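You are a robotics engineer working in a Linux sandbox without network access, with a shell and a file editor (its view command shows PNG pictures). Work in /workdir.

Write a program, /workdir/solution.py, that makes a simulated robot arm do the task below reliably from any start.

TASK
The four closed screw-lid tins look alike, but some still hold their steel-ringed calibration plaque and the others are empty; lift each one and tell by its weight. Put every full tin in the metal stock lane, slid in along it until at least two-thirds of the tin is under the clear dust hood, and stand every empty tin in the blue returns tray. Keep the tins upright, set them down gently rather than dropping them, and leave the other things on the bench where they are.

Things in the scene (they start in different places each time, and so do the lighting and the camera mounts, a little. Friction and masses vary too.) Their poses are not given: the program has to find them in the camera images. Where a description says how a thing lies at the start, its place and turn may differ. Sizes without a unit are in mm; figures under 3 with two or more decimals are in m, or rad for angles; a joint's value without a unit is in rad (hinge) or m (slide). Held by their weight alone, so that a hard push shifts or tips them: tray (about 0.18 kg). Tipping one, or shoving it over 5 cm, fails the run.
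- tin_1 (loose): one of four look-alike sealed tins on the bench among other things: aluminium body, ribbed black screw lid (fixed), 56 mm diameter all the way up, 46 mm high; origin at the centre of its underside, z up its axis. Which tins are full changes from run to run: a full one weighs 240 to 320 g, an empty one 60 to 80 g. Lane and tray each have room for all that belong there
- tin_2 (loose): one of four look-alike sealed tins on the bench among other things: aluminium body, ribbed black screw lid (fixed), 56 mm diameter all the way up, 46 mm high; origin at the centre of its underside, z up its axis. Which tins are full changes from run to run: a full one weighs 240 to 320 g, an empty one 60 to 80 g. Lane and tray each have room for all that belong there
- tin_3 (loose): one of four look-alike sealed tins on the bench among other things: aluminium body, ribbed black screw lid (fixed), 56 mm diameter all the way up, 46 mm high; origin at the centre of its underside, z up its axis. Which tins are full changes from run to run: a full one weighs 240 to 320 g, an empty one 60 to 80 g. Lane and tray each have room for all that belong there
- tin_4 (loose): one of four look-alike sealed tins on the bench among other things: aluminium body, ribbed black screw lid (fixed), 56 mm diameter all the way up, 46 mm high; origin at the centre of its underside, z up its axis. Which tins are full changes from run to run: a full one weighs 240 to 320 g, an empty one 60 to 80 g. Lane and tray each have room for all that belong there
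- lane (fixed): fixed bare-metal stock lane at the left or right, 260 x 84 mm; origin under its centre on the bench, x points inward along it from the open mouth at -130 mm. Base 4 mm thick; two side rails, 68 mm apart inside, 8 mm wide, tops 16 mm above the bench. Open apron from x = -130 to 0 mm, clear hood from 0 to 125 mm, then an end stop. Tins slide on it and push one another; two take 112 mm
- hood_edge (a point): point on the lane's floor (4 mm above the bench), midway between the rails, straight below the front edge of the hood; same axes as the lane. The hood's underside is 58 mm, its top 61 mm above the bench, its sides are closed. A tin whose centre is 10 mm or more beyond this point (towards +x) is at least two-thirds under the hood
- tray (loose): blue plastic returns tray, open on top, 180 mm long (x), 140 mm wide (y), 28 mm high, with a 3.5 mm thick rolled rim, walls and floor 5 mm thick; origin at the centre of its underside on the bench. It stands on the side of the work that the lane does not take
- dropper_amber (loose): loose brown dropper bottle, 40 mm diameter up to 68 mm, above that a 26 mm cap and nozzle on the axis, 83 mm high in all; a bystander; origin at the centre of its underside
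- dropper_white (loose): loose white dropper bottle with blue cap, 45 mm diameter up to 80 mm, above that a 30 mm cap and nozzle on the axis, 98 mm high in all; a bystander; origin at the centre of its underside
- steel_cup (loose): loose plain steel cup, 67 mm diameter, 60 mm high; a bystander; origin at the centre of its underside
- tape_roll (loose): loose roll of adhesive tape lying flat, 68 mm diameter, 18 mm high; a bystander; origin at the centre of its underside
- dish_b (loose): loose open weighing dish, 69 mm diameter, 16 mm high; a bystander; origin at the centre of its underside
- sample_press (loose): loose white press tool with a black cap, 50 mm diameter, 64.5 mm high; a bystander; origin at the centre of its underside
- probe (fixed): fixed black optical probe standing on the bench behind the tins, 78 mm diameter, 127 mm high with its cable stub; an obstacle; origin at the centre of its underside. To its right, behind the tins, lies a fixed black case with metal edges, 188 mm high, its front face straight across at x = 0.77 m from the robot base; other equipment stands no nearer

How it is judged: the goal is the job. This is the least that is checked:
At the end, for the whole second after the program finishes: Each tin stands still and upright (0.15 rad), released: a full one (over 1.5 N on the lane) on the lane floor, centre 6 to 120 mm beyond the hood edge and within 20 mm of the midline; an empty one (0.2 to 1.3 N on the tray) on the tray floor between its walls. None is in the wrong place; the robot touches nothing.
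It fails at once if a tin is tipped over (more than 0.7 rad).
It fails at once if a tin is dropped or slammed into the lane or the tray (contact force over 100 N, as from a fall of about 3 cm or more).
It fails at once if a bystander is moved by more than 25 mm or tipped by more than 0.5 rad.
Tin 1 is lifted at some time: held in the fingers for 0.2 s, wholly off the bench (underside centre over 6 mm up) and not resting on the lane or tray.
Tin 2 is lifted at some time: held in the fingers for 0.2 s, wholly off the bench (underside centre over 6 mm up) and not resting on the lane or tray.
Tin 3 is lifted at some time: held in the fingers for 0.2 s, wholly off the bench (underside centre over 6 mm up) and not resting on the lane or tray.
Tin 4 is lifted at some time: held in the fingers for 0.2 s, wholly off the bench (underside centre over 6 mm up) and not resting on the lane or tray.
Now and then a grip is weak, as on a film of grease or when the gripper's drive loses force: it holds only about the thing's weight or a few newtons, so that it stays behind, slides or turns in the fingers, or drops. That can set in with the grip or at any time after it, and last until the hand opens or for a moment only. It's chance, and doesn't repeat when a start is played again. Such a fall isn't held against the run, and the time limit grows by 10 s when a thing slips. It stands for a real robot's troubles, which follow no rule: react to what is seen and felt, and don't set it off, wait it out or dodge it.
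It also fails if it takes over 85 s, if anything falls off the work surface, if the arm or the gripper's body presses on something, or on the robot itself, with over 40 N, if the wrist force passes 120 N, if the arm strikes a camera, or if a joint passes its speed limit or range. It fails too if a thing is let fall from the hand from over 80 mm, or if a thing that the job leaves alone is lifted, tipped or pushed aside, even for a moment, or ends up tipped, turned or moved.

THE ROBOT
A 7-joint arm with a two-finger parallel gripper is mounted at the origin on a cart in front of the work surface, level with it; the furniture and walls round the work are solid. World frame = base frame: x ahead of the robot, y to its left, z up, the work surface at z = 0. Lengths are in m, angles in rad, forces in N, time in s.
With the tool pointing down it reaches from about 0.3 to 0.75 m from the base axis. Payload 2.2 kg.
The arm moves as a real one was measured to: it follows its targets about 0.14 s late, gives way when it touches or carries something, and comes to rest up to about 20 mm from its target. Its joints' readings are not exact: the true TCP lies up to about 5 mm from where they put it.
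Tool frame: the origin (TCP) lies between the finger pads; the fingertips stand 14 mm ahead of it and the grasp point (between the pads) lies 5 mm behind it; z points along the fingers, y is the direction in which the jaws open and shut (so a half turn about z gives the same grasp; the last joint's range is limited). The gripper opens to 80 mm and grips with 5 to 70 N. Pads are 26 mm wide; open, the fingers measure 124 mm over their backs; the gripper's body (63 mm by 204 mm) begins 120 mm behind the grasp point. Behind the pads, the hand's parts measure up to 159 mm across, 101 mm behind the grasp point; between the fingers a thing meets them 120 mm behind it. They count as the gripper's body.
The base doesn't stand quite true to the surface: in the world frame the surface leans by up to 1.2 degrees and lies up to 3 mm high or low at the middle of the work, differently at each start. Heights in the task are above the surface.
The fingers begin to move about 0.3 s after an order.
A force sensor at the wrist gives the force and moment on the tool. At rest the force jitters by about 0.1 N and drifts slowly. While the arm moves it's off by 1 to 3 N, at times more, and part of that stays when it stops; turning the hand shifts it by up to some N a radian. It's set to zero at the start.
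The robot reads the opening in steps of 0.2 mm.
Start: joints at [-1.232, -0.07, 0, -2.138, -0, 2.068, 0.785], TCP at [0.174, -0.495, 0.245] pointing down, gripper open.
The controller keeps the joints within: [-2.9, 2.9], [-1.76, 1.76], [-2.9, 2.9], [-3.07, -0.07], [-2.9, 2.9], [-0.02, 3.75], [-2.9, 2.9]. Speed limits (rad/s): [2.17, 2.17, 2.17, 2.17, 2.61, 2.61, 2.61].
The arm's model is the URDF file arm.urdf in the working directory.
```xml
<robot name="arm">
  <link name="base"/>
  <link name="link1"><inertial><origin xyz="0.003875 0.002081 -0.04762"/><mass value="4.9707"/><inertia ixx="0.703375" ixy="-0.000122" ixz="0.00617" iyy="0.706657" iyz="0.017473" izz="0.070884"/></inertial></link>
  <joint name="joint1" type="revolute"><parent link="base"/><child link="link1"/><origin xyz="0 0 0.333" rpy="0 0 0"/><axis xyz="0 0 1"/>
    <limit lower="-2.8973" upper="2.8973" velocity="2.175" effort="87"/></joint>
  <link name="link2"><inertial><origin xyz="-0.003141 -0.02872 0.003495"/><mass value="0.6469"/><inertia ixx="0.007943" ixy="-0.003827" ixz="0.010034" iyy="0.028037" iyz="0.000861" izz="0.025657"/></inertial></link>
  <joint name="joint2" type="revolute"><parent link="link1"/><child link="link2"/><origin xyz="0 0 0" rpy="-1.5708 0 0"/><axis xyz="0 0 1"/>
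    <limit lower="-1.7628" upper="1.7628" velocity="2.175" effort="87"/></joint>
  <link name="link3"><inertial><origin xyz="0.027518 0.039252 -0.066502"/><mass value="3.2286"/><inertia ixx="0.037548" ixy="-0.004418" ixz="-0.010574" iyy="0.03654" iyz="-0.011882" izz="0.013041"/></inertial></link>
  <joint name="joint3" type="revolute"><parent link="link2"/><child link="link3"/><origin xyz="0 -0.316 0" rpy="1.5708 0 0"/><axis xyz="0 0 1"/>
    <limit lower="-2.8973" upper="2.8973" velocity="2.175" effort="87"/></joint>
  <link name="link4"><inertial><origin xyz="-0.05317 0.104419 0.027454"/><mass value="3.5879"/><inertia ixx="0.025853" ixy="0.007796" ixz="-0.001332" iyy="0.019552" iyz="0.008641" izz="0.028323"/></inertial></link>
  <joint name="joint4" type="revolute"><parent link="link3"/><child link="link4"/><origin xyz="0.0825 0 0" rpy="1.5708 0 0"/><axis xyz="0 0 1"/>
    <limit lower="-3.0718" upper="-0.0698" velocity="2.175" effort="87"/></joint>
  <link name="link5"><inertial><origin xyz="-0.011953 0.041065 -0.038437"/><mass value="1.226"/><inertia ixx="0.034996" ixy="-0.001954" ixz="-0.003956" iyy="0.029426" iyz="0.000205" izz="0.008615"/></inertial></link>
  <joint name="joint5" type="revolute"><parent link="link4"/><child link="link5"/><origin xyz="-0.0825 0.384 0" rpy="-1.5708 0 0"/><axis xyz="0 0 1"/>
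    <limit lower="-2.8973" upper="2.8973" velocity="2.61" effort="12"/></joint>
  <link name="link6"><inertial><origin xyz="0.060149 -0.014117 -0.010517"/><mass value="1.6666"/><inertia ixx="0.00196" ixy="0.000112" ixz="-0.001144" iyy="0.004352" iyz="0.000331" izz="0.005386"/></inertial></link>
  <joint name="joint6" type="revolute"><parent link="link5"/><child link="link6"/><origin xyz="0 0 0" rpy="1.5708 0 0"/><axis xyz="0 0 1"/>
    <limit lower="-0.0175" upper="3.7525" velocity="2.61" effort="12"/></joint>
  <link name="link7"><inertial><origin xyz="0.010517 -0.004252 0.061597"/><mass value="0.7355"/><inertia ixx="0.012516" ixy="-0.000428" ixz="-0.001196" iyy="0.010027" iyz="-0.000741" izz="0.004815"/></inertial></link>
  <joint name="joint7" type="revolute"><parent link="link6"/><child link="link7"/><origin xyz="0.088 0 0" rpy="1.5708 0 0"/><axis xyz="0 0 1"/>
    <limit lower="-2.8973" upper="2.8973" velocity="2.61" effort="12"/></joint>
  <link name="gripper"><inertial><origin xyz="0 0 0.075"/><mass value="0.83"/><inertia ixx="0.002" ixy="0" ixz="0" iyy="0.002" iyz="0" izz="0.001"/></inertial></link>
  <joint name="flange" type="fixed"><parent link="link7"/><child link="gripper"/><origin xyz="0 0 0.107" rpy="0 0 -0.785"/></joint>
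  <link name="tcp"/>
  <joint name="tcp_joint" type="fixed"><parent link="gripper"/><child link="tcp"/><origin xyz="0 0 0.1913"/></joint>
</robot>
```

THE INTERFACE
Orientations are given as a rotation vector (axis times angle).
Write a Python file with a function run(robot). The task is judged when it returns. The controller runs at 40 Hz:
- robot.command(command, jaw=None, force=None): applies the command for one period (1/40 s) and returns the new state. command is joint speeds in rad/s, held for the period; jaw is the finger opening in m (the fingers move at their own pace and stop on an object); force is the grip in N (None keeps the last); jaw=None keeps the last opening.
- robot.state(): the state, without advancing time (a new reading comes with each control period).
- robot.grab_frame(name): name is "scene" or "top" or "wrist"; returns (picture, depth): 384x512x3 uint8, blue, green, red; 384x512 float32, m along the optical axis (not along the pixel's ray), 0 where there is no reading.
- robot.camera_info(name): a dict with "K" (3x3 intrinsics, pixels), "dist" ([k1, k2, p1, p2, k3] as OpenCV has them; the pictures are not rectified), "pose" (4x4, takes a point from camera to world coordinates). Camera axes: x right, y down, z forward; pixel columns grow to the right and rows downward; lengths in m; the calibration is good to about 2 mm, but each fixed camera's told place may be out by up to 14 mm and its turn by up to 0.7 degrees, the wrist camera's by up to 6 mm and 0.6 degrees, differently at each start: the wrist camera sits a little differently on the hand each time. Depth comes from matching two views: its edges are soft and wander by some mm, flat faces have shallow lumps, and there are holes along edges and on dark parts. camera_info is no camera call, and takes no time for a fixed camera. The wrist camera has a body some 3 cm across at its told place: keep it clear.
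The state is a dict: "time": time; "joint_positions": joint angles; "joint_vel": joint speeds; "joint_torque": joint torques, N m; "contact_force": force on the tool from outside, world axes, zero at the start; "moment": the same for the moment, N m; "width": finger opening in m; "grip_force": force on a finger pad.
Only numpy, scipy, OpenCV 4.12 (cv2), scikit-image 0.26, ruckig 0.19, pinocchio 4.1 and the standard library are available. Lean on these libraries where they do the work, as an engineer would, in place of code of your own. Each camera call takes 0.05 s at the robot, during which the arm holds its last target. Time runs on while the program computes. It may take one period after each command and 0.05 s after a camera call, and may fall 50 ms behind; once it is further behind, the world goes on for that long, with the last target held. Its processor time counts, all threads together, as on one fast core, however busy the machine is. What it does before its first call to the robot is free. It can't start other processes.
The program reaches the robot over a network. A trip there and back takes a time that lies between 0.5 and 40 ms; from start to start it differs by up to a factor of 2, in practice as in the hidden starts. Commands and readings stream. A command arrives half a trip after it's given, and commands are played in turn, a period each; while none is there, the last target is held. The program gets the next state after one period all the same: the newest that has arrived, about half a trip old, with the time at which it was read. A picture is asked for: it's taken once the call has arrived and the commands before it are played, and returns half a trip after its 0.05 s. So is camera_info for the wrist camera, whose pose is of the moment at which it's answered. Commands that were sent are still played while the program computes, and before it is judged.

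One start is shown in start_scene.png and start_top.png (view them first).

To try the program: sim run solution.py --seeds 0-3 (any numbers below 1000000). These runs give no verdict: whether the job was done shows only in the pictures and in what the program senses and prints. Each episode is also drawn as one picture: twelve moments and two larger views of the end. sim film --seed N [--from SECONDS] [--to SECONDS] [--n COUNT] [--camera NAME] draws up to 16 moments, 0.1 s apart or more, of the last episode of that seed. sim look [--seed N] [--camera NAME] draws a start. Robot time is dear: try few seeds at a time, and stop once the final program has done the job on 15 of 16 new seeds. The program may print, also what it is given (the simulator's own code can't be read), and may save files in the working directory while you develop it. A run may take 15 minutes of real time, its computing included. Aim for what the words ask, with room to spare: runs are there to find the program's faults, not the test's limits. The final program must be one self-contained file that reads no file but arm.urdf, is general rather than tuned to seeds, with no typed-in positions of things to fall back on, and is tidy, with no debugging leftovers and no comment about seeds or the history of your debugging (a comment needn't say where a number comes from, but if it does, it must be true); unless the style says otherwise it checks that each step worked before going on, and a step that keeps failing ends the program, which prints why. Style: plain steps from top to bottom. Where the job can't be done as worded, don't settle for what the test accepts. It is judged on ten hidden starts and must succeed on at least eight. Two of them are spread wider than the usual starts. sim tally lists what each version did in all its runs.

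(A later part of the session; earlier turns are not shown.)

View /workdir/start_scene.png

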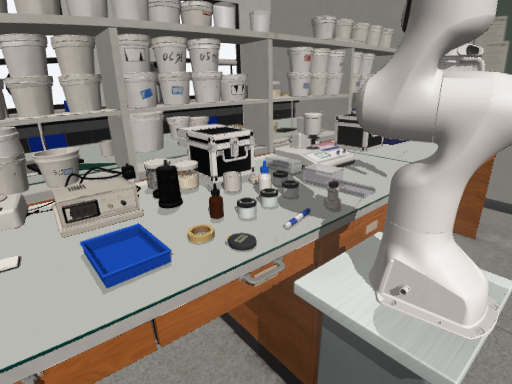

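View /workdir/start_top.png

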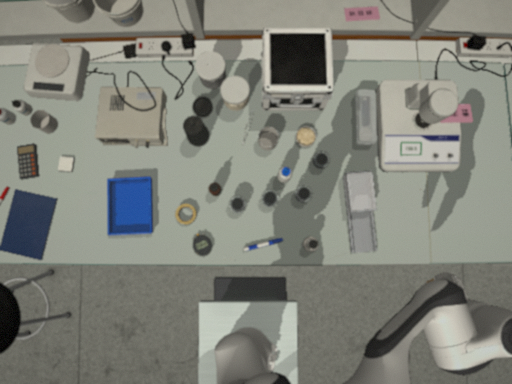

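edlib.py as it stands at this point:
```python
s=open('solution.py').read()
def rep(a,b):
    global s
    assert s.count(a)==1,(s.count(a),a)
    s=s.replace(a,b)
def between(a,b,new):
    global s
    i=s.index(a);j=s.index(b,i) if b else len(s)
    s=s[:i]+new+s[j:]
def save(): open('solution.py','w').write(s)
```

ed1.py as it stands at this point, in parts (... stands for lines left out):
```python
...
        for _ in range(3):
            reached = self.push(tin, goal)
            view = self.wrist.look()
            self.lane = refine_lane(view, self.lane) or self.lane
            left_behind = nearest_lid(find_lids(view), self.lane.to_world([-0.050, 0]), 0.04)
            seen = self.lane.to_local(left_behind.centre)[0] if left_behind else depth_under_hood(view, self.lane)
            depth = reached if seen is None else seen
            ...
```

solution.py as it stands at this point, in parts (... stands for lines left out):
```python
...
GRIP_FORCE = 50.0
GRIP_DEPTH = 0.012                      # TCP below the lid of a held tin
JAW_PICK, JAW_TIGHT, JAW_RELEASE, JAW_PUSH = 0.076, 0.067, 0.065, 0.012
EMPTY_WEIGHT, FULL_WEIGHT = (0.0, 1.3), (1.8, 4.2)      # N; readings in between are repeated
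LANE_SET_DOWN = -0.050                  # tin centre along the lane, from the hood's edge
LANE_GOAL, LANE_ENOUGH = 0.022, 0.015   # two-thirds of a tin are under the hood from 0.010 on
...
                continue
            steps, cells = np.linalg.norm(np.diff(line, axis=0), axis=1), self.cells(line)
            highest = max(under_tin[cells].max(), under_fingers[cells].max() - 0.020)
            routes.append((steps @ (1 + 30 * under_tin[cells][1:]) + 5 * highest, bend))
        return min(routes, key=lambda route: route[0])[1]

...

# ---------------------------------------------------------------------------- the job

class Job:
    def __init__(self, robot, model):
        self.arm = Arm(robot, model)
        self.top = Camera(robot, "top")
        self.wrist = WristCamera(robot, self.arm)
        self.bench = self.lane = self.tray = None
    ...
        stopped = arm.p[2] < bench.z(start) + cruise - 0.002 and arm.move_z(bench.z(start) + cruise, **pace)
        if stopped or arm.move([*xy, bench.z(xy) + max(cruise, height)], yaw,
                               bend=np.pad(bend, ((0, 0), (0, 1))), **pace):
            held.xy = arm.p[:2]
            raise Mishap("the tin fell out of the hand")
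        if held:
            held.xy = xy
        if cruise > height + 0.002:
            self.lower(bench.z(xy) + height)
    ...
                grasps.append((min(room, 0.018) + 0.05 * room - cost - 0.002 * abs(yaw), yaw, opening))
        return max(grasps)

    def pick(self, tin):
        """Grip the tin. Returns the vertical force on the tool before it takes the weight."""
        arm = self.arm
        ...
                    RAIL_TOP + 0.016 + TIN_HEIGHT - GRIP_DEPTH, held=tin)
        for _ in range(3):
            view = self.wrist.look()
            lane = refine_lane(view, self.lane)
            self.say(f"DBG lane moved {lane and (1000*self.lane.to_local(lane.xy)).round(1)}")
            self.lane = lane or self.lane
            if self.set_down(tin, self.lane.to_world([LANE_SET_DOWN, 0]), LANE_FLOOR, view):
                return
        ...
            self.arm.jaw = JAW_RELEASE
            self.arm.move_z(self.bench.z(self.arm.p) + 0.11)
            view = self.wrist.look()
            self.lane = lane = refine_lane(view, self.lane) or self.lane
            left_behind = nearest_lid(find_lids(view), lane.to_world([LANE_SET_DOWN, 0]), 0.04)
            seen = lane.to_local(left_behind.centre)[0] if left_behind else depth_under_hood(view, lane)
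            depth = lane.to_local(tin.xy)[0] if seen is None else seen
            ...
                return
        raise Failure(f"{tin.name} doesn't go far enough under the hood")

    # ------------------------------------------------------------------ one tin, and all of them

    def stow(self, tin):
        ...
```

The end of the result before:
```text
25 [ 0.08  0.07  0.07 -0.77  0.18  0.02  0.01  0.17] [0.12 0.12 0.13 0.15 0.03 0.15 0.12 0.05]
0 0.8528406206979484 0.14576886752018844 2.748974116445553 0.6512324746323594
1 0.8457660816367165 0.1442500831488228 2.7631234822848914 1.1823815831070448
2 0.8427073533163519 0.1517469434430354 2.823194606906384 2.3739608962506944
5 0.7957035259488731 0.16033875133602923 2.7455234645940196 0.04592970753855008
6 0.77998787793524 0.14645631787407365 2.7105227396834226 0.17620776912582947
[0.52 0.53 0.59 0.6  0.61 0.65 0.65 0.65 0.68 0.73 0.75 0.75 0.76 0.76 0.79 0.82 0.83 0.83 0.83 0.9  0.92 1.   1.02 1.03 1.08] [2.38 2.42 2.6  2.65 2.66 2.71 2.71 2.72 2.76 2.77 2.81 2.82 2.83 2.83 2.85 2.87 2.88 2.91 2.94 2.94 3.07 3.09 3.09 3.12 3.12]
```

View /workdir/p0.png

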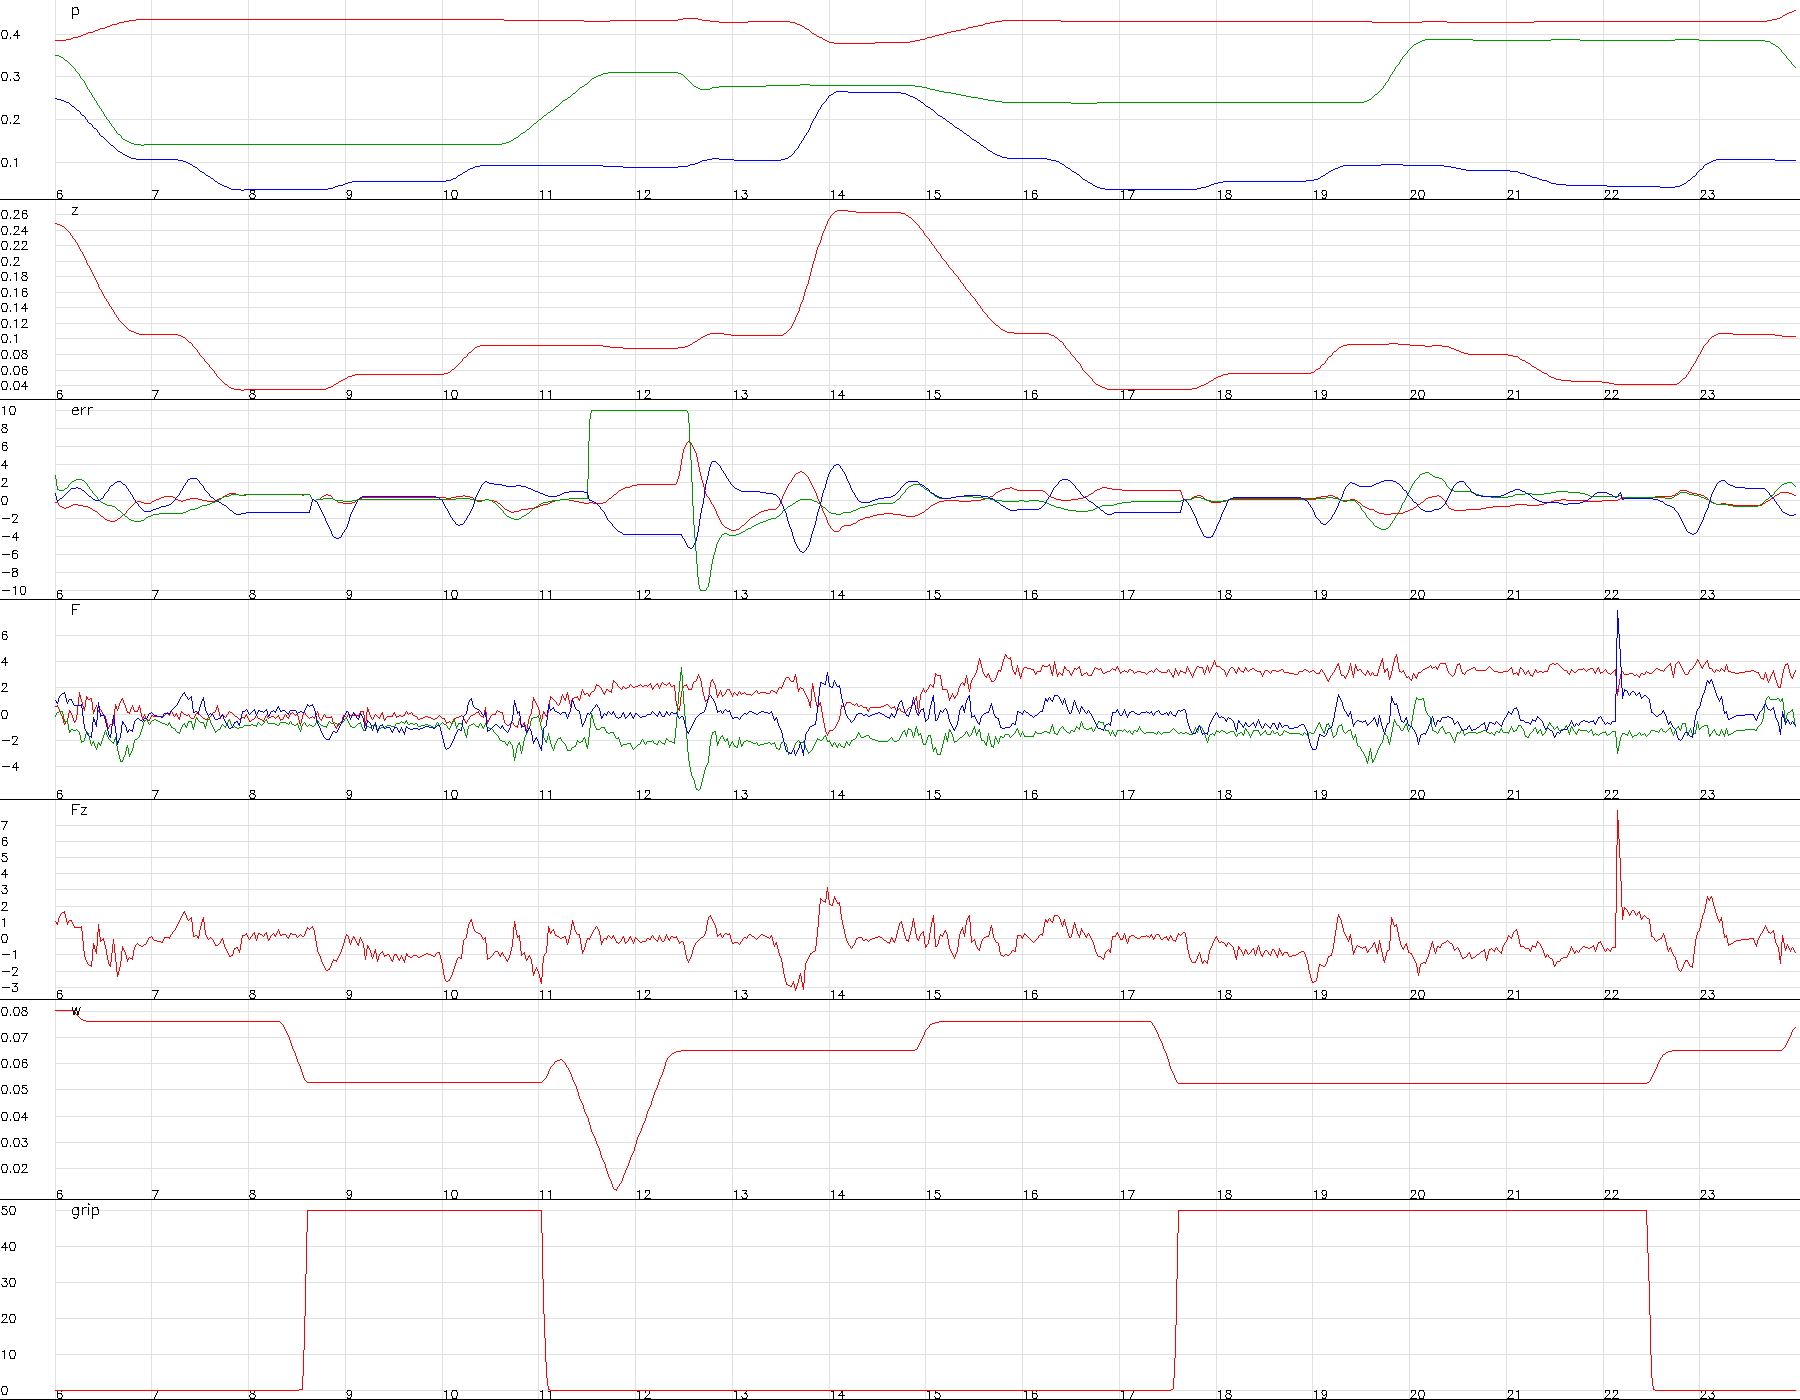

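```bash
cd /workdir; python3 - <<'E'
import edlib
from edlib import rep,between,save
edlib.s=''.join(l for l in edlib.s.splitlines(True) if 'DBG' not in l)
rep("(0.0, 1.3), (1.8, 4.2) ","(0.1, 1.4), (1.9, 4.2) ")
rep('''            lane = refine_lane(view, self.lane)
            self.lane = lane or self.lane
''','''            self.lane = refine_lane(view, self.lane) or self.lane
''')
rep('''            held.xy = arm.p[:2]
''','''            held.xy = arm.p[:2]
            arm.rest(0.3)
            arm.stop_here()
''')
rep('''            routes.append((steps @ (1 + 30 * under_tin[cells][1:]) + 5 * highest, bend))''',
'''            below = under_tin[cells][1:]
            routes.append((steps @ (1 + (below > 0) + 20 * below) + 5 * highest, bend))''')
between("    # ------------------------------------------------------------------ one tin",None,'''
# ---------------------------------------------------------------------------- the steps

def stow(job, tin):
    """Take one tin to where it belongs. After a mishap, find it again and start over from there."""
    for _ in range(TRIES):
        try:
            unloaded = job.pick(tin)
            job.weigh(tin, unloaded)
            if tin.full:
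                job.put_on_lane(tin)
            else:
                job.put_in_tray(tin)
        except Mishap as mishap:
            job.say(f"{tin.name}: {mishap}")
            job.put_back(tin)

        lid = job.rise_and_look(tin)
        if tin.full is True and job.stands_on_lane(lid):
            job.push_under_hood(tin)
            return
        if tin.full is False and job.stands_in_tray(lid):
            job.say(f"{tin.name} stands in the tray")
            return
    raise Failure(f"{tin.name} is not in its place after {TRIES} tries")


def run(robot):
    model = pin.buildModelFromUrdf("arm.urdf")
    try:
        job = Job(robot, model)
        job.survey()
        waiting = list(job.bench.tins)
        while waiting:
            tin = job.easiest(waiting)
            stow(job, tin)
            waiting.remove(tin)
        job.say("all four tins are in their places")
    except (Failure, Mishap) as reason:
        print(f"stopped: {reason}")
''')
rep('''    def pick(self, tin):''','''    def easiest(self, tins):
        """The tin with the most room round it, or the nearest of those that have enough."""
        return max(tins, key=lambda tin: self.best_grasp(tin)[0] - 0.02 * distance(tin.xy, self.arm.p))

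    def pick(self, tin):''')
rep('''class Job:
''','''class Job:
    """What is known of the bench, and the moves that the steps are made of."""

''')
save()
E
cat solution.py; awk 'length>120' solution.py
```

```text
"""Sort four tins by weight: full ones under the lane's hood, empty ones into the tray.

The top camera gives a rough layout and the wrist camera the exact one. Each tin is then
picked, weighed with the wrist force sensor, carried, set down by feel and checked by sight.
Lengths are in m. "Height" is measured from the bench, z in the robot's base frame.
"""
from collections import deque
from dataclasses import dataclass

import cv2
import numpy as np
import pinocchio as pin
from ruckig import InputParameter, Ruckig, Trajectory
from scipy.optimize import least_squares

DT = 1 / 40

# The things on the bench.
TIN_RADIUS, TIN_HEIGHT = 0.028, 0.046
LID_RADIUS = 0.0185                     # the flat black disc that the cameras see on a lid
HOOD_SIZE, HOOD_TOP = np.array([0.130, 0.084]), 0.061
LANE_FLOOR, RAIL_TOP = 0.004, 0.016
TRAY_SIZE, TRAY_INSIDE = np.array([0.180, 0.140]), np.array([0.170, 0.130])
TRAY_FLOOR, TRAY_RIM = 0.005, 0.028

# The hand.
TIP = 0.014                             # fingertips ahead of the TCP
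PAD_HALF_WIDTH = 0.013
FINGER_STEPS = [(0.0, 0.008), (0.010, 0.014), (0.022, 0.022),       # a finger's wedge, as (distance
                (0.038, 0.031), (0.066, 0.041)]                     # from the tip, thickness)

# The way the job is done.
GRIP_FORCE = 50.0
GRIP_DEPTH = 0.012                      # TCP below the lid of a held tin
JAW_PICK, JAW_TIGHT, JAW_RELEASE, JAW_PUSH = 0.076, 0.067, 0.065, 0.012
EMPTY_WEIGHT, FULL_WEIGHT = (0.1, 1.4), (1.9, 4.2)      # N; readings in between are repeated
LANE_SET_DOWN = -0.050                  # tin centre along the lane, from the hood's edge
LANE_GOAL, LANE_ENOUGH = 0.022, 0.015   # two-thirds of a tin are under the hood from 0.010 on
TRAY_SLOTS = np.array([[0.0, 0.029], [-0.049, -0.018], [0.049, -0.018]])
TRIES = 5


class Failure(Exception):
    """The job can't go on."""


class Mishap(Exception):
    """A step went wrong in a way that another try may mend."""


def rot2(angle):
    c, s = np.cos(angle), np.sin(angle)
    return np.array([[c, -s], [s, c]])


def distance(a, b):
    """Distance between two points as seen from above."""
    return float(np.hypot(a[0] - b[0], a[1] - b[1]))


def along(start, end, bend, s):
    """The point at fraction s of a line whose first and second halves are bowed out by two offsets."""
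    return start + s * (end - start) + 3 * s * (1 - s) * ((1 - s) * bend[0] + s * bend[1])


@dataclass
class Frame:
    """A place and a turn on the bench."""
    xy: np.ndarray
    yaw: float

    def to_world(self, local):
        return self.xy + np.asarray(local) @ rot2(self.yaw).T

    def to_local(self, world):
        return (np.asarray(world)[..., :2] - self.xy) @ rot2(self.yaw)


@dataclass(eq=False)
class Lid:
    """A lid as seen in one picture."""
    centre: np.ndarray
    height: float
    normal: np.ndarray

    @property
    def tilt(self):
        return float(np.arccos(min(self.normal[2], 1.0)))


@dataclass(eq=False)
class Tin:
    name: str
    xy: np.ndarray
    height: float = TIN_HEIGHT          # of its lid
    full: bool | None = None            # None until it has been weighed


# ---------------------------------------------------------------------------- the arm

class Arm:
    """Moves the downward-pointing tool along straight or gently bowed lines.

    The arm acts as a soft spring and damper with sticky joints. So the target sent to it leads
    the wanted path by what damping, inertia and friction take, and a PI loop removes the rest.
    """
    JOINT_SPRING = np.array([40, 30, 50, 25, 35, 25, 10.0])
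    JOINT_DAMPER = np.array([4, 6, 5, 5, 3, 2, 1.0])
    FLANGE_SPRING = np.array([400, 400, 400, 15, 15, 15.0])
    FLANGE_DAMPER = np.array([37, 37, 37, 2, 2, 2.0])
    FRICTION = np.array([0.4, 0.9, 0.4, 0.65, 0.28, 0.36, 0.28])
    MAX_SPEED = np.array([2.17] * 4 + [2.61] * 3)

    def __init__(self, robot, model):
        self.robot, self.model, self.data = robot, model, model.createData()
        self.tcp_id, self.flange_id = model.getFrameId("tcp"), model.getFrameId("gripper")
        self.state = robot.state()
        self.q = self.state["joint_positions"].copy()       # the wanted joint angles
        self.target = self.q.copy()                         # the controller's target
        self.integral = np.zeros(7)
        self.in_flight = deque([(self.q, np.zeros(7))] * 3, maxlen=3)
        self.jaw = self.width
        pose = self.pose()
        self.p, self.yaw = pose[:3, 3], float(np.arctan2(pose[1, 0], pose[0, 0]))

    @property
    def width(self):
        return self.state["width"]

    @property
    def force(self):
        return self.state["contact_force"]

    @property
    def tcp(self):
        return self.pose()[:3, 3]

    def pose(self, q=None):
        q = self.state["joint_positions"] if q is None else q
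        pin.framesForwardKinematics(self.model, self.data, q)
        return self.data.oMf[self.tcp_id].homogeneous.copy()

    def jacobian(self, q, frame):
        return pin.computeFrameJacobian(self.model, self.data, q, frame, pin.LOCAL_WORLD_ALIGNED)

    def solve(self, p, yaw, q):
        """Joint angles near q that point the tool down at p. Joint 3 keeps its angle."""
        turn = pin.rpy.rpyToMatrix(np.pi, 0.0, yaw)
        for _ in range(30):
            pose = self.pose(q)
            error = np.concatenate([p - pose[:3, 3], pin.log3(turn @ pose[:3, :3].T)])
            if np.abs(error).max() < 2e-5:
                if np.all(q > self.model.lowerPositionLimit + 0.04) and \
                        np.all(q < self.model.upperPositionLimit - 0.04):
                    return q
                break
            jac = self.jacobian(q, self.tcp_id)
            jac[:, 2] = 0
            q = q + jac.T @ np.linalg.solve(jac @ jac.T + 1e-6 * np.eye(6), error)
        raise Failure(f"the point {np.round(p, 3)} is out of reach")

    def track(self, q, speed, accel):
        """Follow the wanted motion for one period."""
        self.q = q
        self.in_flight.append((q, speed))
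        due_q, due_speed = self.in_flight[0]
        error = due_q - self.state["joint_positions"]
        self.integral = np.clip(self.integral + 3.5 * DT * error, -0.06, 0.06)
        jac = self.jacobian(q, self.flange_id)
        spring = np.diag(self.JOINT_SPRING) + jac.T @ (self.FLANGE_SPRING[:, None] * jac)
        damper = np.diag(self.JOINT_DAMPER) + jac.T @ (self.FLANGE_DAMPER[:, None] * jac)
        inertia = pin.rnea(self.model, self.data, q, speed, accel).copy() \
            - pin.computeGeneralizedGravity(self.model, self.data, q)
        torque = inertia + damper @ speed + self.FRICTION * np.tanh((speed + 5 * error) / 0.02)
        target = q + np.linalg.solve(spring, torque) + 0.9 * error + self.integral \
            + 0.05 * (due_speed - self.state["joint_vel"])
        command = np.clip((target - self.target) / DT, -0.9 * self.MAX_SPEED, 0.9 * self.MAX_SPEED)
        self.target = self.target + command * DT
        self.state = self.robot.command(command, jaw=self.jaw, force=GRIP_FORCE)

    def rest(self, seconds):
        """Hold the target still and return the mean force on the tool."""
        forces = []
        for _ in range(round(seconds / DT)):
            self.state = self.robot.command(np.zeros(7), jaw=self.jaw, force=GRIP_FORCE)
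            forces.append(self.force)
        return np.mean(forces, axis=0)

    def plan(self, p, yaw, bend, speed, accel):
        """Joint angles, one set per period, along the line to p and yaw."""
        line = along(self.p, p, bend, np.linspace(0, 1, 20)[:, None])
        length = np.linalg.norm(np.diff(line, axis=0), axis=1).sum()
        span = max(length / speed, abs(yaw - self.yaw) / 1.7, 1e-3)
        request, profile = InputParameter(1), Trajectory(1)
        request.target_position, request.max_velocity = [span], [1.0]
        request.max_acceleration, request.max_jerk = [accel / speed], [7 * accel / speed]
        Ruckig(1).calculate(request, profile)
        duration = profile.duration
        while True:
            path = [self.q]
            for t in np.linspace(0, profile.duration, int(duration / DT) + 2)[1:]:
                s = profile.at_time(t)[0][0] / span
                path.append(self.solve(along(self.p, p, bend, s), self.yaw + s * (yaw - self.yaw), path[-1]))
            load = np.max(np.abs(np.diff(path, axis=0)) / DT / self.MAX_SPEED)
            if load < 0.7:
                return np.array(path + [path[-1]])
            duration *= load / 0.65

    def move(self, p, yaw=None, speed=0.5, accel=1.8, bend=(0, 0), until=None):
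        """Go to p. If until() comes true on the way, stop there and return True."""
        p, yaw = np.array(p, float), self.yaw if yaw is None else yaw
        path = self.plan(p, yaw, bend, speed, accel)
        for before, q, after in zip(path, path[1:], path[2:]):
            self.track(q, (after - before) / (2 * DT), (after - 2 * q + before) / DT ** 2)
            if until and until():
                self.stop_here()
                return True
        self.p, self.yaw = p, yaw
        return False

    def move_z(self, z, **options):
        return self.move([self.p[0], self.p[1], z], **options)

    def stop_here(self):
        """Make the place where the arm is the place where it is wanted."""
        pose = self.pose()
        self.yaw += float(np.angle((pose[0, 0] + 1j * pose[1, 0]) * np.exp(-1j * self.yaw)))
        self.p = pose[:3, 3]
        self.q = self.solve(self.p, self.yaw, self.q)
        self.in_flight.extend([(self.q, np.zeros(7))] * 3)

    def settle(self, within=0.002):
        """Let the PI loop bring the tool to rest near its goal, for 0.6 s at the most."""
        for step in range(round(0.6 / DT)):
            self.track(self.q, np.zeros(7), np.zeros(7))
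            speed = self.jacobian(self.q, self.tcp_id)[:3] @ self.state["joint_vel"]
            if step >= 2 and np.linalg.norm(self.tcp - self.p) < within and np.linalg.norm(speed) < 0.012:
                return

    def set_jaw(self, opening):
        """Move the fingers, with nothing between them, and wait until they are there."""
        self.jaw = opening
        for _ in range(round(2.0 / DT)):
            if abs(self.width - opening) < 0.002:
                return
            self.rest(DT)
        raise Mishap(f"the fingers stopped at {self.width * 1000:.0f} mm")


# ---------------------------------------------------------------------------- seeing

class Camera:
    """One of the robot's cameras, with the undistorted ray of every pixel."""

    def __init__(self, robot, name):
        self.robot, self.name = robot, name
        info = robot.camera_info(name)
        self.told_pose, self.focal = info["pose"], info["K"][0, 0]
        pixels = np.dstack(np.meshgrid(np.arange(512.0), np.arange(384.0)))
        flat = cv2.undistortPoints(pixels.reshape(-1, 1, 2), info["K"], info["dist"])
        self.rays = np.dstack([flat.reshape(384, 512, 2), np.ones((384, 512))]).astype(np.float32)

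    def look(self):
        return View(*self.robot.grab_frame(self.name), self, self.told_pose)


class WristCamera(Camera):
    """The wrist camera, with its place on the hand corrected from how it sees the fingers."""

    def __init__(self, robot, arm):
        super().__init__(robot, "wrist")
        self.arm = arm
        self.mount = np.linalg.inv(arm.pose()) @ self.told_pose
        depth = robot.grab_frame("wrist")[1]
        points = (self.rays * depth[..., None])[depth > 0] @ self.mount[:3, :3].T + self.mount[:3, 3]
        x, y, _ = points[(points[:, 2] > -0.085) & (points[:, 2] < -0.010)].T
        off_pad = np.abs(y) - arm.width / 2
        pads = (np.abs(x) < 0.005) & (np.abs(off_pad) < 0.010)
        flanks = (x > 0) & (np.abs(off_pad - 0.013) < 0.005)
        if min(np.sum(pads & (y > 0)), np.sum(pads & (y < 0)), np.sum(flanks)) < 100:
            raise Failure("the wrist camera doesn't see the fingers")
        self.mount[0, 3] -= np.median(x[flanks]) - PAD_HALF_WIDTH
        self.mount[1, 3] -= (np.median(y[pads & (y > 0)]) + np.median(y[pads & (y < 0)])) / 2

    def look(self):
        """Bring the arm to rest and take a picture."""
        self.arm.settle()
        picture, depth = self.robot.grab_frame("wrist")
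        self.arm.rest(DT)
        return View(picture, depth, self, self.arm.pose() @ self.mount)


class View:
    """A picture, with the world point and the height above the bench of every pixel."""

    def __init__(self, picture, depth, camera, pose):
        self.depth, self.focal = depth, camera.focal
        self.eye = pose[:3, 3].astype(np.float32)
        self.rays = cv2.transform(camera.rays, pose[:3, :3])
        self.points = self.eye + self.rays * depth[..., None]
        self.value = picture.max(axis=2)
        self.hue, self.saturation, _ = cv2.split(cv2.cvtColor(cv2.blur(picture, (3, 3)), cv2.COLOR_BGR2HSV))
        self.close_by = (depth > 0) & (depth < 0.22)
        orange = (self.hue > 8) & (self.hue < 34) & (self.saturation > 150) & grow(self.close_by, 4)
        self.fingers = grow(sum(blobs(orange, 2000), np.zeros(depth.shape, bool)), 3)
        self.valid = (depth > 0) & ~self.fingers
        self.bench = self.fit_bench()
        self.height = self.points[..., 2] - self.bench_z(self.points)
        on_bench = self.valid & (np.abs(self.height) < 0.003)
        self.bench_value = float(np.median(self.value[::3, ::3][on_bench[::3, ::3]]))

    def fit_bench(self):
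        """The plane z = a x + b y + c of the bench."""
        points = self.points[::5, ::5][self.valid[::5, ::5]]
        points = points[(np.abs(points[:, 2]) < 0.035) & (points[:, 0] > 0.3) & (np.abs(points[:, 1]) < 0.6)]
        if len(points) < 200:
            raise Failure("the bench is out of sight")
        return fit_plane(points, np.percentile(points[:, 2], 35), (0.015, 0.008, 0.004, 0.003, 0.0025))

    def bench_z(self, points):
        return points[..., 0] * self.bench[0] + points[..., 1] * self.bench[1] + self.bench[2]

    def hit(self, mask, plane):
        """Where the rays of the masked pixels meet the plane z = a x + b y + c."""
        normal = np.array([-plane[0], -plane[1], 1.0])
        rays = self.rays[mask].reshape(-1, 3)
        return self.eye + rays * ((plane[2] - self.eye @ normal) / (rays @ normal))[:, None]

    def hit_height(self, mask, height):
        return self.hit(mask, self.bench + [0, 0, height])[:, :2]


def grow(mask, pixels):
    return cv2.dilate(mask.astype(np.uint8), np.ones((2 * pixels + 1,) * 2, np.uint8)) > 0


def fill_holes(mask, view):
    """The mask with the depth image's small holes in it closed."""
    return mask | (~grow(~grow(mask, 2), 2) & (view.depth == 0))


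def blobs(mask, least):
    """The connected parts of the mask that have at least so many pixels."""
    count, labels, stats, _ = cv2.connectedComponentsWithStats(mask.astype(np.uint8), connectivity=4)
    return [labels == k for k in range(1, count) if stats[k, cv2.CC_STAT_AREA] >= least]


def fit_plane(points, level, bands):
< truncated lines 349-703 >
...exact.to_world(rough.to_local(lids))
        places = distinct_lids(views)
        for xy in lids:
            if len(places) < 4 and all(distance(xy, place) > 0.04 for place in places):
                views.append(self.survey_tins(xy))
                places = distinct_lids(views)
        if len(places) < 4:
            raise Failure(f"only {len(places)} of the four tins are in sight")
        places = sorted(places, key=lambda place: min(distance(place, xy) for xy in lids))[:4]

        self.bench = Bench(sketch, [Tin(f"tin {letter}", xy) for letter, xy in zip("ABCD", places)])
        for view in views:
            self.bench.add_view(view)
        for xy in places:
            if not self.bench.well_seen(xy):
                self.bench.add_view(self.survey_tins(xy))
        self.say("found the tray, the lane and four tins")

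    def survey_tray(self, rough):
        for height in (0.25, 0.29, 0.33):
            view = self.look_down_on(rough.xy, height, rough.yaw)
            self.tray = find_tray(view, 0.008)
            if self.tray:
                return view
        raise Failure("the wrist camera doesn't find the tray")

    def survey_lane(self, rough):
        for height in (0.21, 0.25, 0.29):
            view = self.look_down_on(rough.to_world([0.04, 0]), height, rough.yaw)
            lane = find_lane(view, 0.005, 0.012)
            self.lane = lane and refine_lane(view, lane, refit_yaw=True)
            if self.lane:
                return view
        raise Failure("the wrist camera doesn't find the lane")

    def survey_tins(self, xy):
        return self.look_down_on(xy, 0.27)

    def find_again(self, tin):
        """Look for a tin that has left the hand, first where it was last known and then all round."""
        for shift in ((0, 0), (-0.1, 0), (0.1, 0), (0, 0.2), (0, -0.2)):
            view = self.look_down_on(np.maximum(tin.xy + shift, [0.36, -0.5]), 0.26)
            self.tray = find_tray(view, 0.005) or self.tray
            lids = find_lids(view)
            for other in self.bench.tins:
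                lid = nearest_lid([lid for lid in lids if abs(lid.height - other.height) < 0.02], other.xy, 0.03)
                if lid and other is not tin:
                    other.xy = lid.centre[:2]
                    lids.remove(lid)
            lid = nearest_lid(lids, tin.xy, 0.4)
            if lid:
                return lid
        raise Failure(f"{tin.name} is nowhere to be seen standing upright")

    def held_lid(self, view):
        """The lid of the tin in the hand."""
        lid = nearest_lid(find_lids(view), self.arm.tcp, 0.025)
        if not lid or self.dropped():
            raise Mishap("the tin is not in the hand")
        return lid

    def dropped(self):
        return self.arm.width < 2 * TIN_RADIUS - 0.012

    # ------------------------------------------------------------------ picking and weighing

    def best_grasp(self, tin):
        """The grasp that leaves the most room round the hand: (score, yaw, opening)."""
        points = self.bench.obstacles(tin.xy, 0.17, without=tin)
        grasps = []
        for opening, cost in ((JAW_PICK, 0.0), (JAW_TIGHT, 0.005)):
            boxes = hand_boxes(opening, holding=False)
            for yaw in yaw_choices(tin.xy):
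                room = clearance(boxes, Frame(tin.xy, yaw), tin.height - GRIP_DEPTH, points)
                grasps.append((min(room, 0.018) + 0.05 * room - cost - 0.002 * abs(yaw), yaw, opening))
        return max(grasps)

    def easiest(self, tins):
        """The tin with the most room round it, or the nearest of those that have enough."""
        return max(tins, key=lambda tin: self.best_grasp(tin)[0] - 0.02 * distance(tin.xy, self.arm.p))

    def pick(self, tin):
        """Grip the tin. Returns the vertical force on the tool before it takes the weight."""
        arm = self.arm
        score, yaw, arm.jaw = self.best_grasp(tin)
        if score < -0.010:
            raise Failure(f"there is no room for the fingers round {tin.name}")
        self.travel(tin.xy, yaw, tin.height + 0.060)
        arm.set_jaw(arm.jaw)
        lid = nearest_lid(find_lids(self.wrist.look()), tin.xy, 0.03)
        if not lid:
            raise Mishap("the tin is not where it was expected")
        grasp = lid.centre - GRIP_DEPTH * lid.normal
        tin.xy = grasp[:2]
        if distance(arm.p, grasp) > 0.005:
            arm.move([*tin.xy, arm.p[2]])
        free = arm.force[2]
        if arm.move(grasp, speed=0.15, accel=0.8, until=lambda: arm.force[2] - free > 5):
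            raise Mishap("a finger met something on its way down")
        arm.settle()
        arm.jaw = 0.0
        unloaded = arm.rest(0.3)[2]
        for _ in range(round(1.0 / DT)):
            if self.dropped() or arm.state["grip_force"] > 0.9 * GRIP_FORCE:
                break
            arm.rest(DT)
        if self.dropped() or arm.width > 2 * TIN_RADIUS + 0.005 or arm.state["grip_force"] < 0.5 * GRIP_FORCE:
            raise Mishap(f"the grip is {arm.width * 1000:.0f} mm wide and {arm.state['grip_force']:.0f} N strong")
        arm.stop_here()
        return unloaded

    def weigh(self, tin, unloaded):
        """Lift the tin clear, weigh it, and see that it hangs free and firm."""
        arm = self.arm
        arm.move_z(arm.p[2] + 0.020, speed=0.15, accel=0.8)
        arm.settle(within=0.004)
        for _ in range(3):
            arm.rest(0.1)
            weight = unloaded - arm.rest(0.4)[2]
            lid = self.held_lid(self.wrist.look())
            slid = arm.tcp[2] + GRIP_DEPTH - lid.centre[2]
            if slid > 0.005 or lid.height < tin.height + 0.010:
                raise Mishap(f"the tin slid {slid * 1000:.0f} mm in the fingers")
            if arm.state["grip_force"] < 0.5 * GRIP_FORCE:
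                raise Mishap("the grip has gone weak")
            for full, (least, most) in ((False, EMPTY_WEIGHT), (True, FULL_WEIGHT)):
                if least < weight < most:
                    tin.full = full
                    self.say(f"{tin.name} weighs {weight:.2f} N: {'full' if full else 'empty'}")
                    return
        raise Mishap(f"{weight:.2f} N is the weight of neither a full nor an empty tin")

    # ------------------------------------------------------------------ setting down

    def feel_down(self, goal, tin):
        """Lower the held tin, slowly for the last part, until something takes its weight."""
        arm = self.arm
        touch = arm.rest(0.1)[2] + (2.0 if tin.full is False else 4.0)
        if arm.p[2] > goal[2] + 0.006 and arm.move(goal + [0, 0, 0.005], speed=0.07, accel=0.4,
                                                  until=lambda: self.dropped() or arm.force[2] > touch + 1):
            return
        arm.move(goal - [0, 0, 0.006], speed=0.015, accel=0.2, until=lambda: self.dropped() or arm.force[2] > touch)

    def set_down(self, tin, xy, floor, view):
        """Stand the held tin at xy on a floor of the given height. False if it lands on something else."""
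        arm = self.arm
        lid = self.held_lid(view)
        middle = lid.centre - TIN_HEIGHT / 2 * lid.normal
        lowest = lid.centre[2] - TIN_HEIGHT * lid.normal[2] - TIN_RADIUS * np.sin(lid.tilt)
        goal = arm.tcp + [*(xy - middle[:2]), view.bench_z(xy) + floor - lowest]
        tin.xy = xy
        if distance(arm.p, goal) > 0.003:
            arm.move([*goal[:2], arm.p[2]])
            arm.settle()
        self.feel_down(goal, tin)
        if arm.tcp[2] > goal[2] + 0.005 and self.held_lid(self.wrist.look()).height > floor + TIN_HEIGHT + 0.005:
            arm.move_z(arm.p[2] + 0.015, speed=0.15)
            return False
        arm.set_jaw(JAW_RELEASE)
        return True

    def tray_slot(self, tin):
        """A free place in the tray, and a turn of the hand that keeps the fingers clear there."""
        tray = self.tray
        points = self.bench.obstacles(tray.xy, 0.22, without=tin)
        outside = np.any(np.abs(tray.to_local(points)) > TRAY_SIZE / 2 + 0.006, axis=1)
        corners = TRAY_INSIDE / 2 * np.array([[1, 1], [-1, 1], [-1, -1], [1, -1], [1, 1]])
        wall = tray.to_world(np.vstack([np.linspace(a, b, 30) for a, b in zip(corners, corners[1:])]))
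        points = np.vstack([points[outside | (points[:, 2] > TRAY_RIM + 0.012)],
                            np.column_stack([wall, np.full(len(wall), TRAY_RIM)])])
        boxes = hand_boxes(JAW_RELEASE, holding=True)
        height = TRAY_FLOOR + TIN_HEIGHT - GRIP_DEPTH
        grid = np.mgrid[-0.049:0.05:0.014, -0.029:0.03:0.0145].reshape(2, -1).T
        for slots in (*TRAY_SLOTS[:, None], grid):
            choices = []
            for xy in tray.to_world(slots):
                near = points[np.linalg.norm(points[:, :2] - xy, axis=1) < 0.12]
                if clearance(boxes[-1:], Frame(xy, 0.0), height, near) > 0.003:
                    for yaw in yaw_choices(xy):
                        room = clearance(boxes[:-1], Frame(xy, yaw), height, near)
                        choices.append((min(room, 0.010) - 0.001 * abs(yaw - self.arm.yaw), *xy, yaw))
            score, x, y, yaw = max(choices, default=(0, 0, 0, 0))
            if score > 0.002:
                return np.array([x, y]), yaw
        raise Failure("there is no free place in the tray")

    def put_in_tray(self, tin):
        xy, yaw = self.tray_slot(tin)
        self.travel(xy, yaw, TRAY_RIM + 0.014 + TIN_HEIGHT - GRIP_DEPTH, held=tin)
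        for _ in range(3):
            if self.set_down(tin, xy, TRAY_FLOOR, self.wrist.look()):
                return
        raise Failure("something in the tray is in the way")

    def put_on_lane(self, tin):
        self.travel(self.lane.to_world([LANE_SET_DOWN, 0]), self.lane.yaw,
                    RAIL_TOP + 0.016 + TIN_HEIGHT - GRIP_DEPTH, held=tin)
        for _ in range(3):
            view = self.wrist.look()
            self.lane = refine_lane(view, self.lane) or self.lane
            if self.set_down(tin, self.lane.to_world([LANE_SET_DOWN, 0]), LANE_FLOOR, view):
                return
        raise Failure("the tin doesn't go down between the rails")

    def put_back(self, tin):
        """After a mishap: if the tin is still between the fingers, set it down on the spot. Then open."""
        arm = self.arm
        if arm.jaw == 0 and not self.dropped():
            floor = self.bench.z(arm.p) + tin.height - TIN_HEIGHT
            if arm.p[2] > floor + TIN_HEIGHT - GRIP_DEPTH + 0.004:
                self.feel_down(np.array([*arm.p[:2], floor + TIN_HEIGHT - GRIP_DEPTH]), tin)
        arm.set_jaw(max(arm.jaw, JAW_RELEASE))

    def rise_and_look(self, tin):
        """Lift the open hand clear and see where the tin stands."""
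        arm = self.arm
        arm.move_z(max(arm.p[2], self.bench.z(arm.p) + tin.height + 0.055), speed=0.3, accel=1.5)
        lids = [lid for lid in find_lids(self.wrist.look())
                if all(distance(lid.centre, other.xy) > 0.02 for other in self.bench.tins if other is not tin)]
        lid = nearest_lid(lids, tin.xy, 0.04) or self.find_again(tin)
        tin.xy, tin.height = lid.centre[:2], lid.height
        return lid

    def stands_in_tray(self, lid):
        inside = np.all(np.abs(self.tray.to_local(lid.centre)) < TRAY_INSIDE / 2 - TIN_RADIUS + 0.004)
        return inside and lid.tilt < 0.12 and lid.height < TRAY_FLOOR + TIN_HEIGHT + 0.004

    def stands_on_lane(self, lid):
        x, y = self.lane.to_local(lid.centre)
        return -0.080 < x < 0 and abs(y) < 0.010 and lid.tilt < 0.12 \
            and lid.height < LANE_FLOOR + TIN_HEIGHT + 0.004

    def push(self, tin, depth):
        """Slide the tin to a depth beyond the hood's edge with the side of the nearly closed fingers."""
        arm, lane = self.arm, self.lane
        reach = TIN_RADIUS + PAD_HALF_WIDTH
        start = lane.to_world([lane.to_local(tin.xy)[0] - reach - 0.010, 0])
        end = lane.to_world([depth - reach, 0])
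        level = LANE_FLOOR + 0.012 + TIP
        arm.jaw = JAW_PUSH
        self.travel(start, lane.yaw, 0.085)
        arm.set_jaw(JAW_PUSH)
        self.lower(self.bench.z(start) + level, speed=0.15)
        arm.settle()
        free = arm.rest(0.1)
        arm.move([*end, self.bench.z(end) + level], speed=0.07, accel=0.3,
                 until=lambda: np.linalg.norm(arm.force - free) > 15)
        arm.settle(within=0.001)
        tin.xy = lane.to_world([lane.to_local(arm.tcp)[0] + reach, 0])
        arm.move(arm.p - [*rot2(lane.yaw) @ [0.014, 0], 0])

    def push_under_hood(self, tin):
        """Push until the tin stands far enough under the hood."""
        for goal in LANE_GOAL + np.array([0.0, 0.002, 0.004]):
            try:
                self.push(tin, goal)
            except Mishap as mishap:
                self.say(f"{tin.name}: {mishap}")
            self.arm.jaw = JAW_RELEASE
            self.arm.move_z(self.bench.z(self.arm.p) + 0.11)
            view = self.wrist.look()
            self.lane = lane = refine_lane(view, self.lane) or self.lane
            left_behind = nearest_lid(find_lids(view), lane.to_world([LANE_SET_DOWN, 0]), 0.04)
            seen = lane.to_local(left_behind.centre)[0] if left_behind else depth_under_hood(view, lane)
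            depth = lane.to_local(tin.xy)[0] if seen is None else seen
            tin.xy = lane.to_world([depth, 0])
            self.say(f"{tin.name} stands {depth * 1000:.0f} mm beyond the hood's edge, "
                     f"{'going by where the push ended' if seen is None else 'by sight'}")
            if depth >= LANE_ENOUGH:
                return
        raise Failure(f"{tin.name} doesn't go far enough under the hood")


# ---------------------------------------------------------------------------- the steps

def stow(job, tin):
    """Take one tin to where it belongs. After a mishap, find it again and start over from there."""
    for _ in range(TRIES):
        try:
            unloaded = job.pick(tin)
            job.weigh(tin, unloaded)
            if tin.full:
                job.put_on_lane(tin)
            else:
                job.put_in_tray(tin)
        except Mishap as mishap:
            job.say(f"{tin.name}: {mishap}")
            job.put_back(tin)

        lid = job.rise_and_look(tin)
        if tin.full is True and job.stands_on_lane(lid):
            job.push_under_hood(tin)
            return
        if tin.full is False and job.stands_in_tray(lid):
            job.say(f"{tin.name} stands in the tray")
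            return
    raise Failure(f"{tin.name} is not in its place after {TRIES} tries")


def run(robot):
    model = pin.buildModelFromUrdf("arm.urdf")
    try:
        job = Job(robot, model)
        job.survey()
        waiting = list(job.bench.tins)
        while waiting:
            tin = job.easiest(waiting)
            stow(job, tin)
            waiting.remove(tin)
        job.say("all four tins are in their places")
    except (Failure, Mishap) as reason:
        print(f"stopped: {reason}")
```

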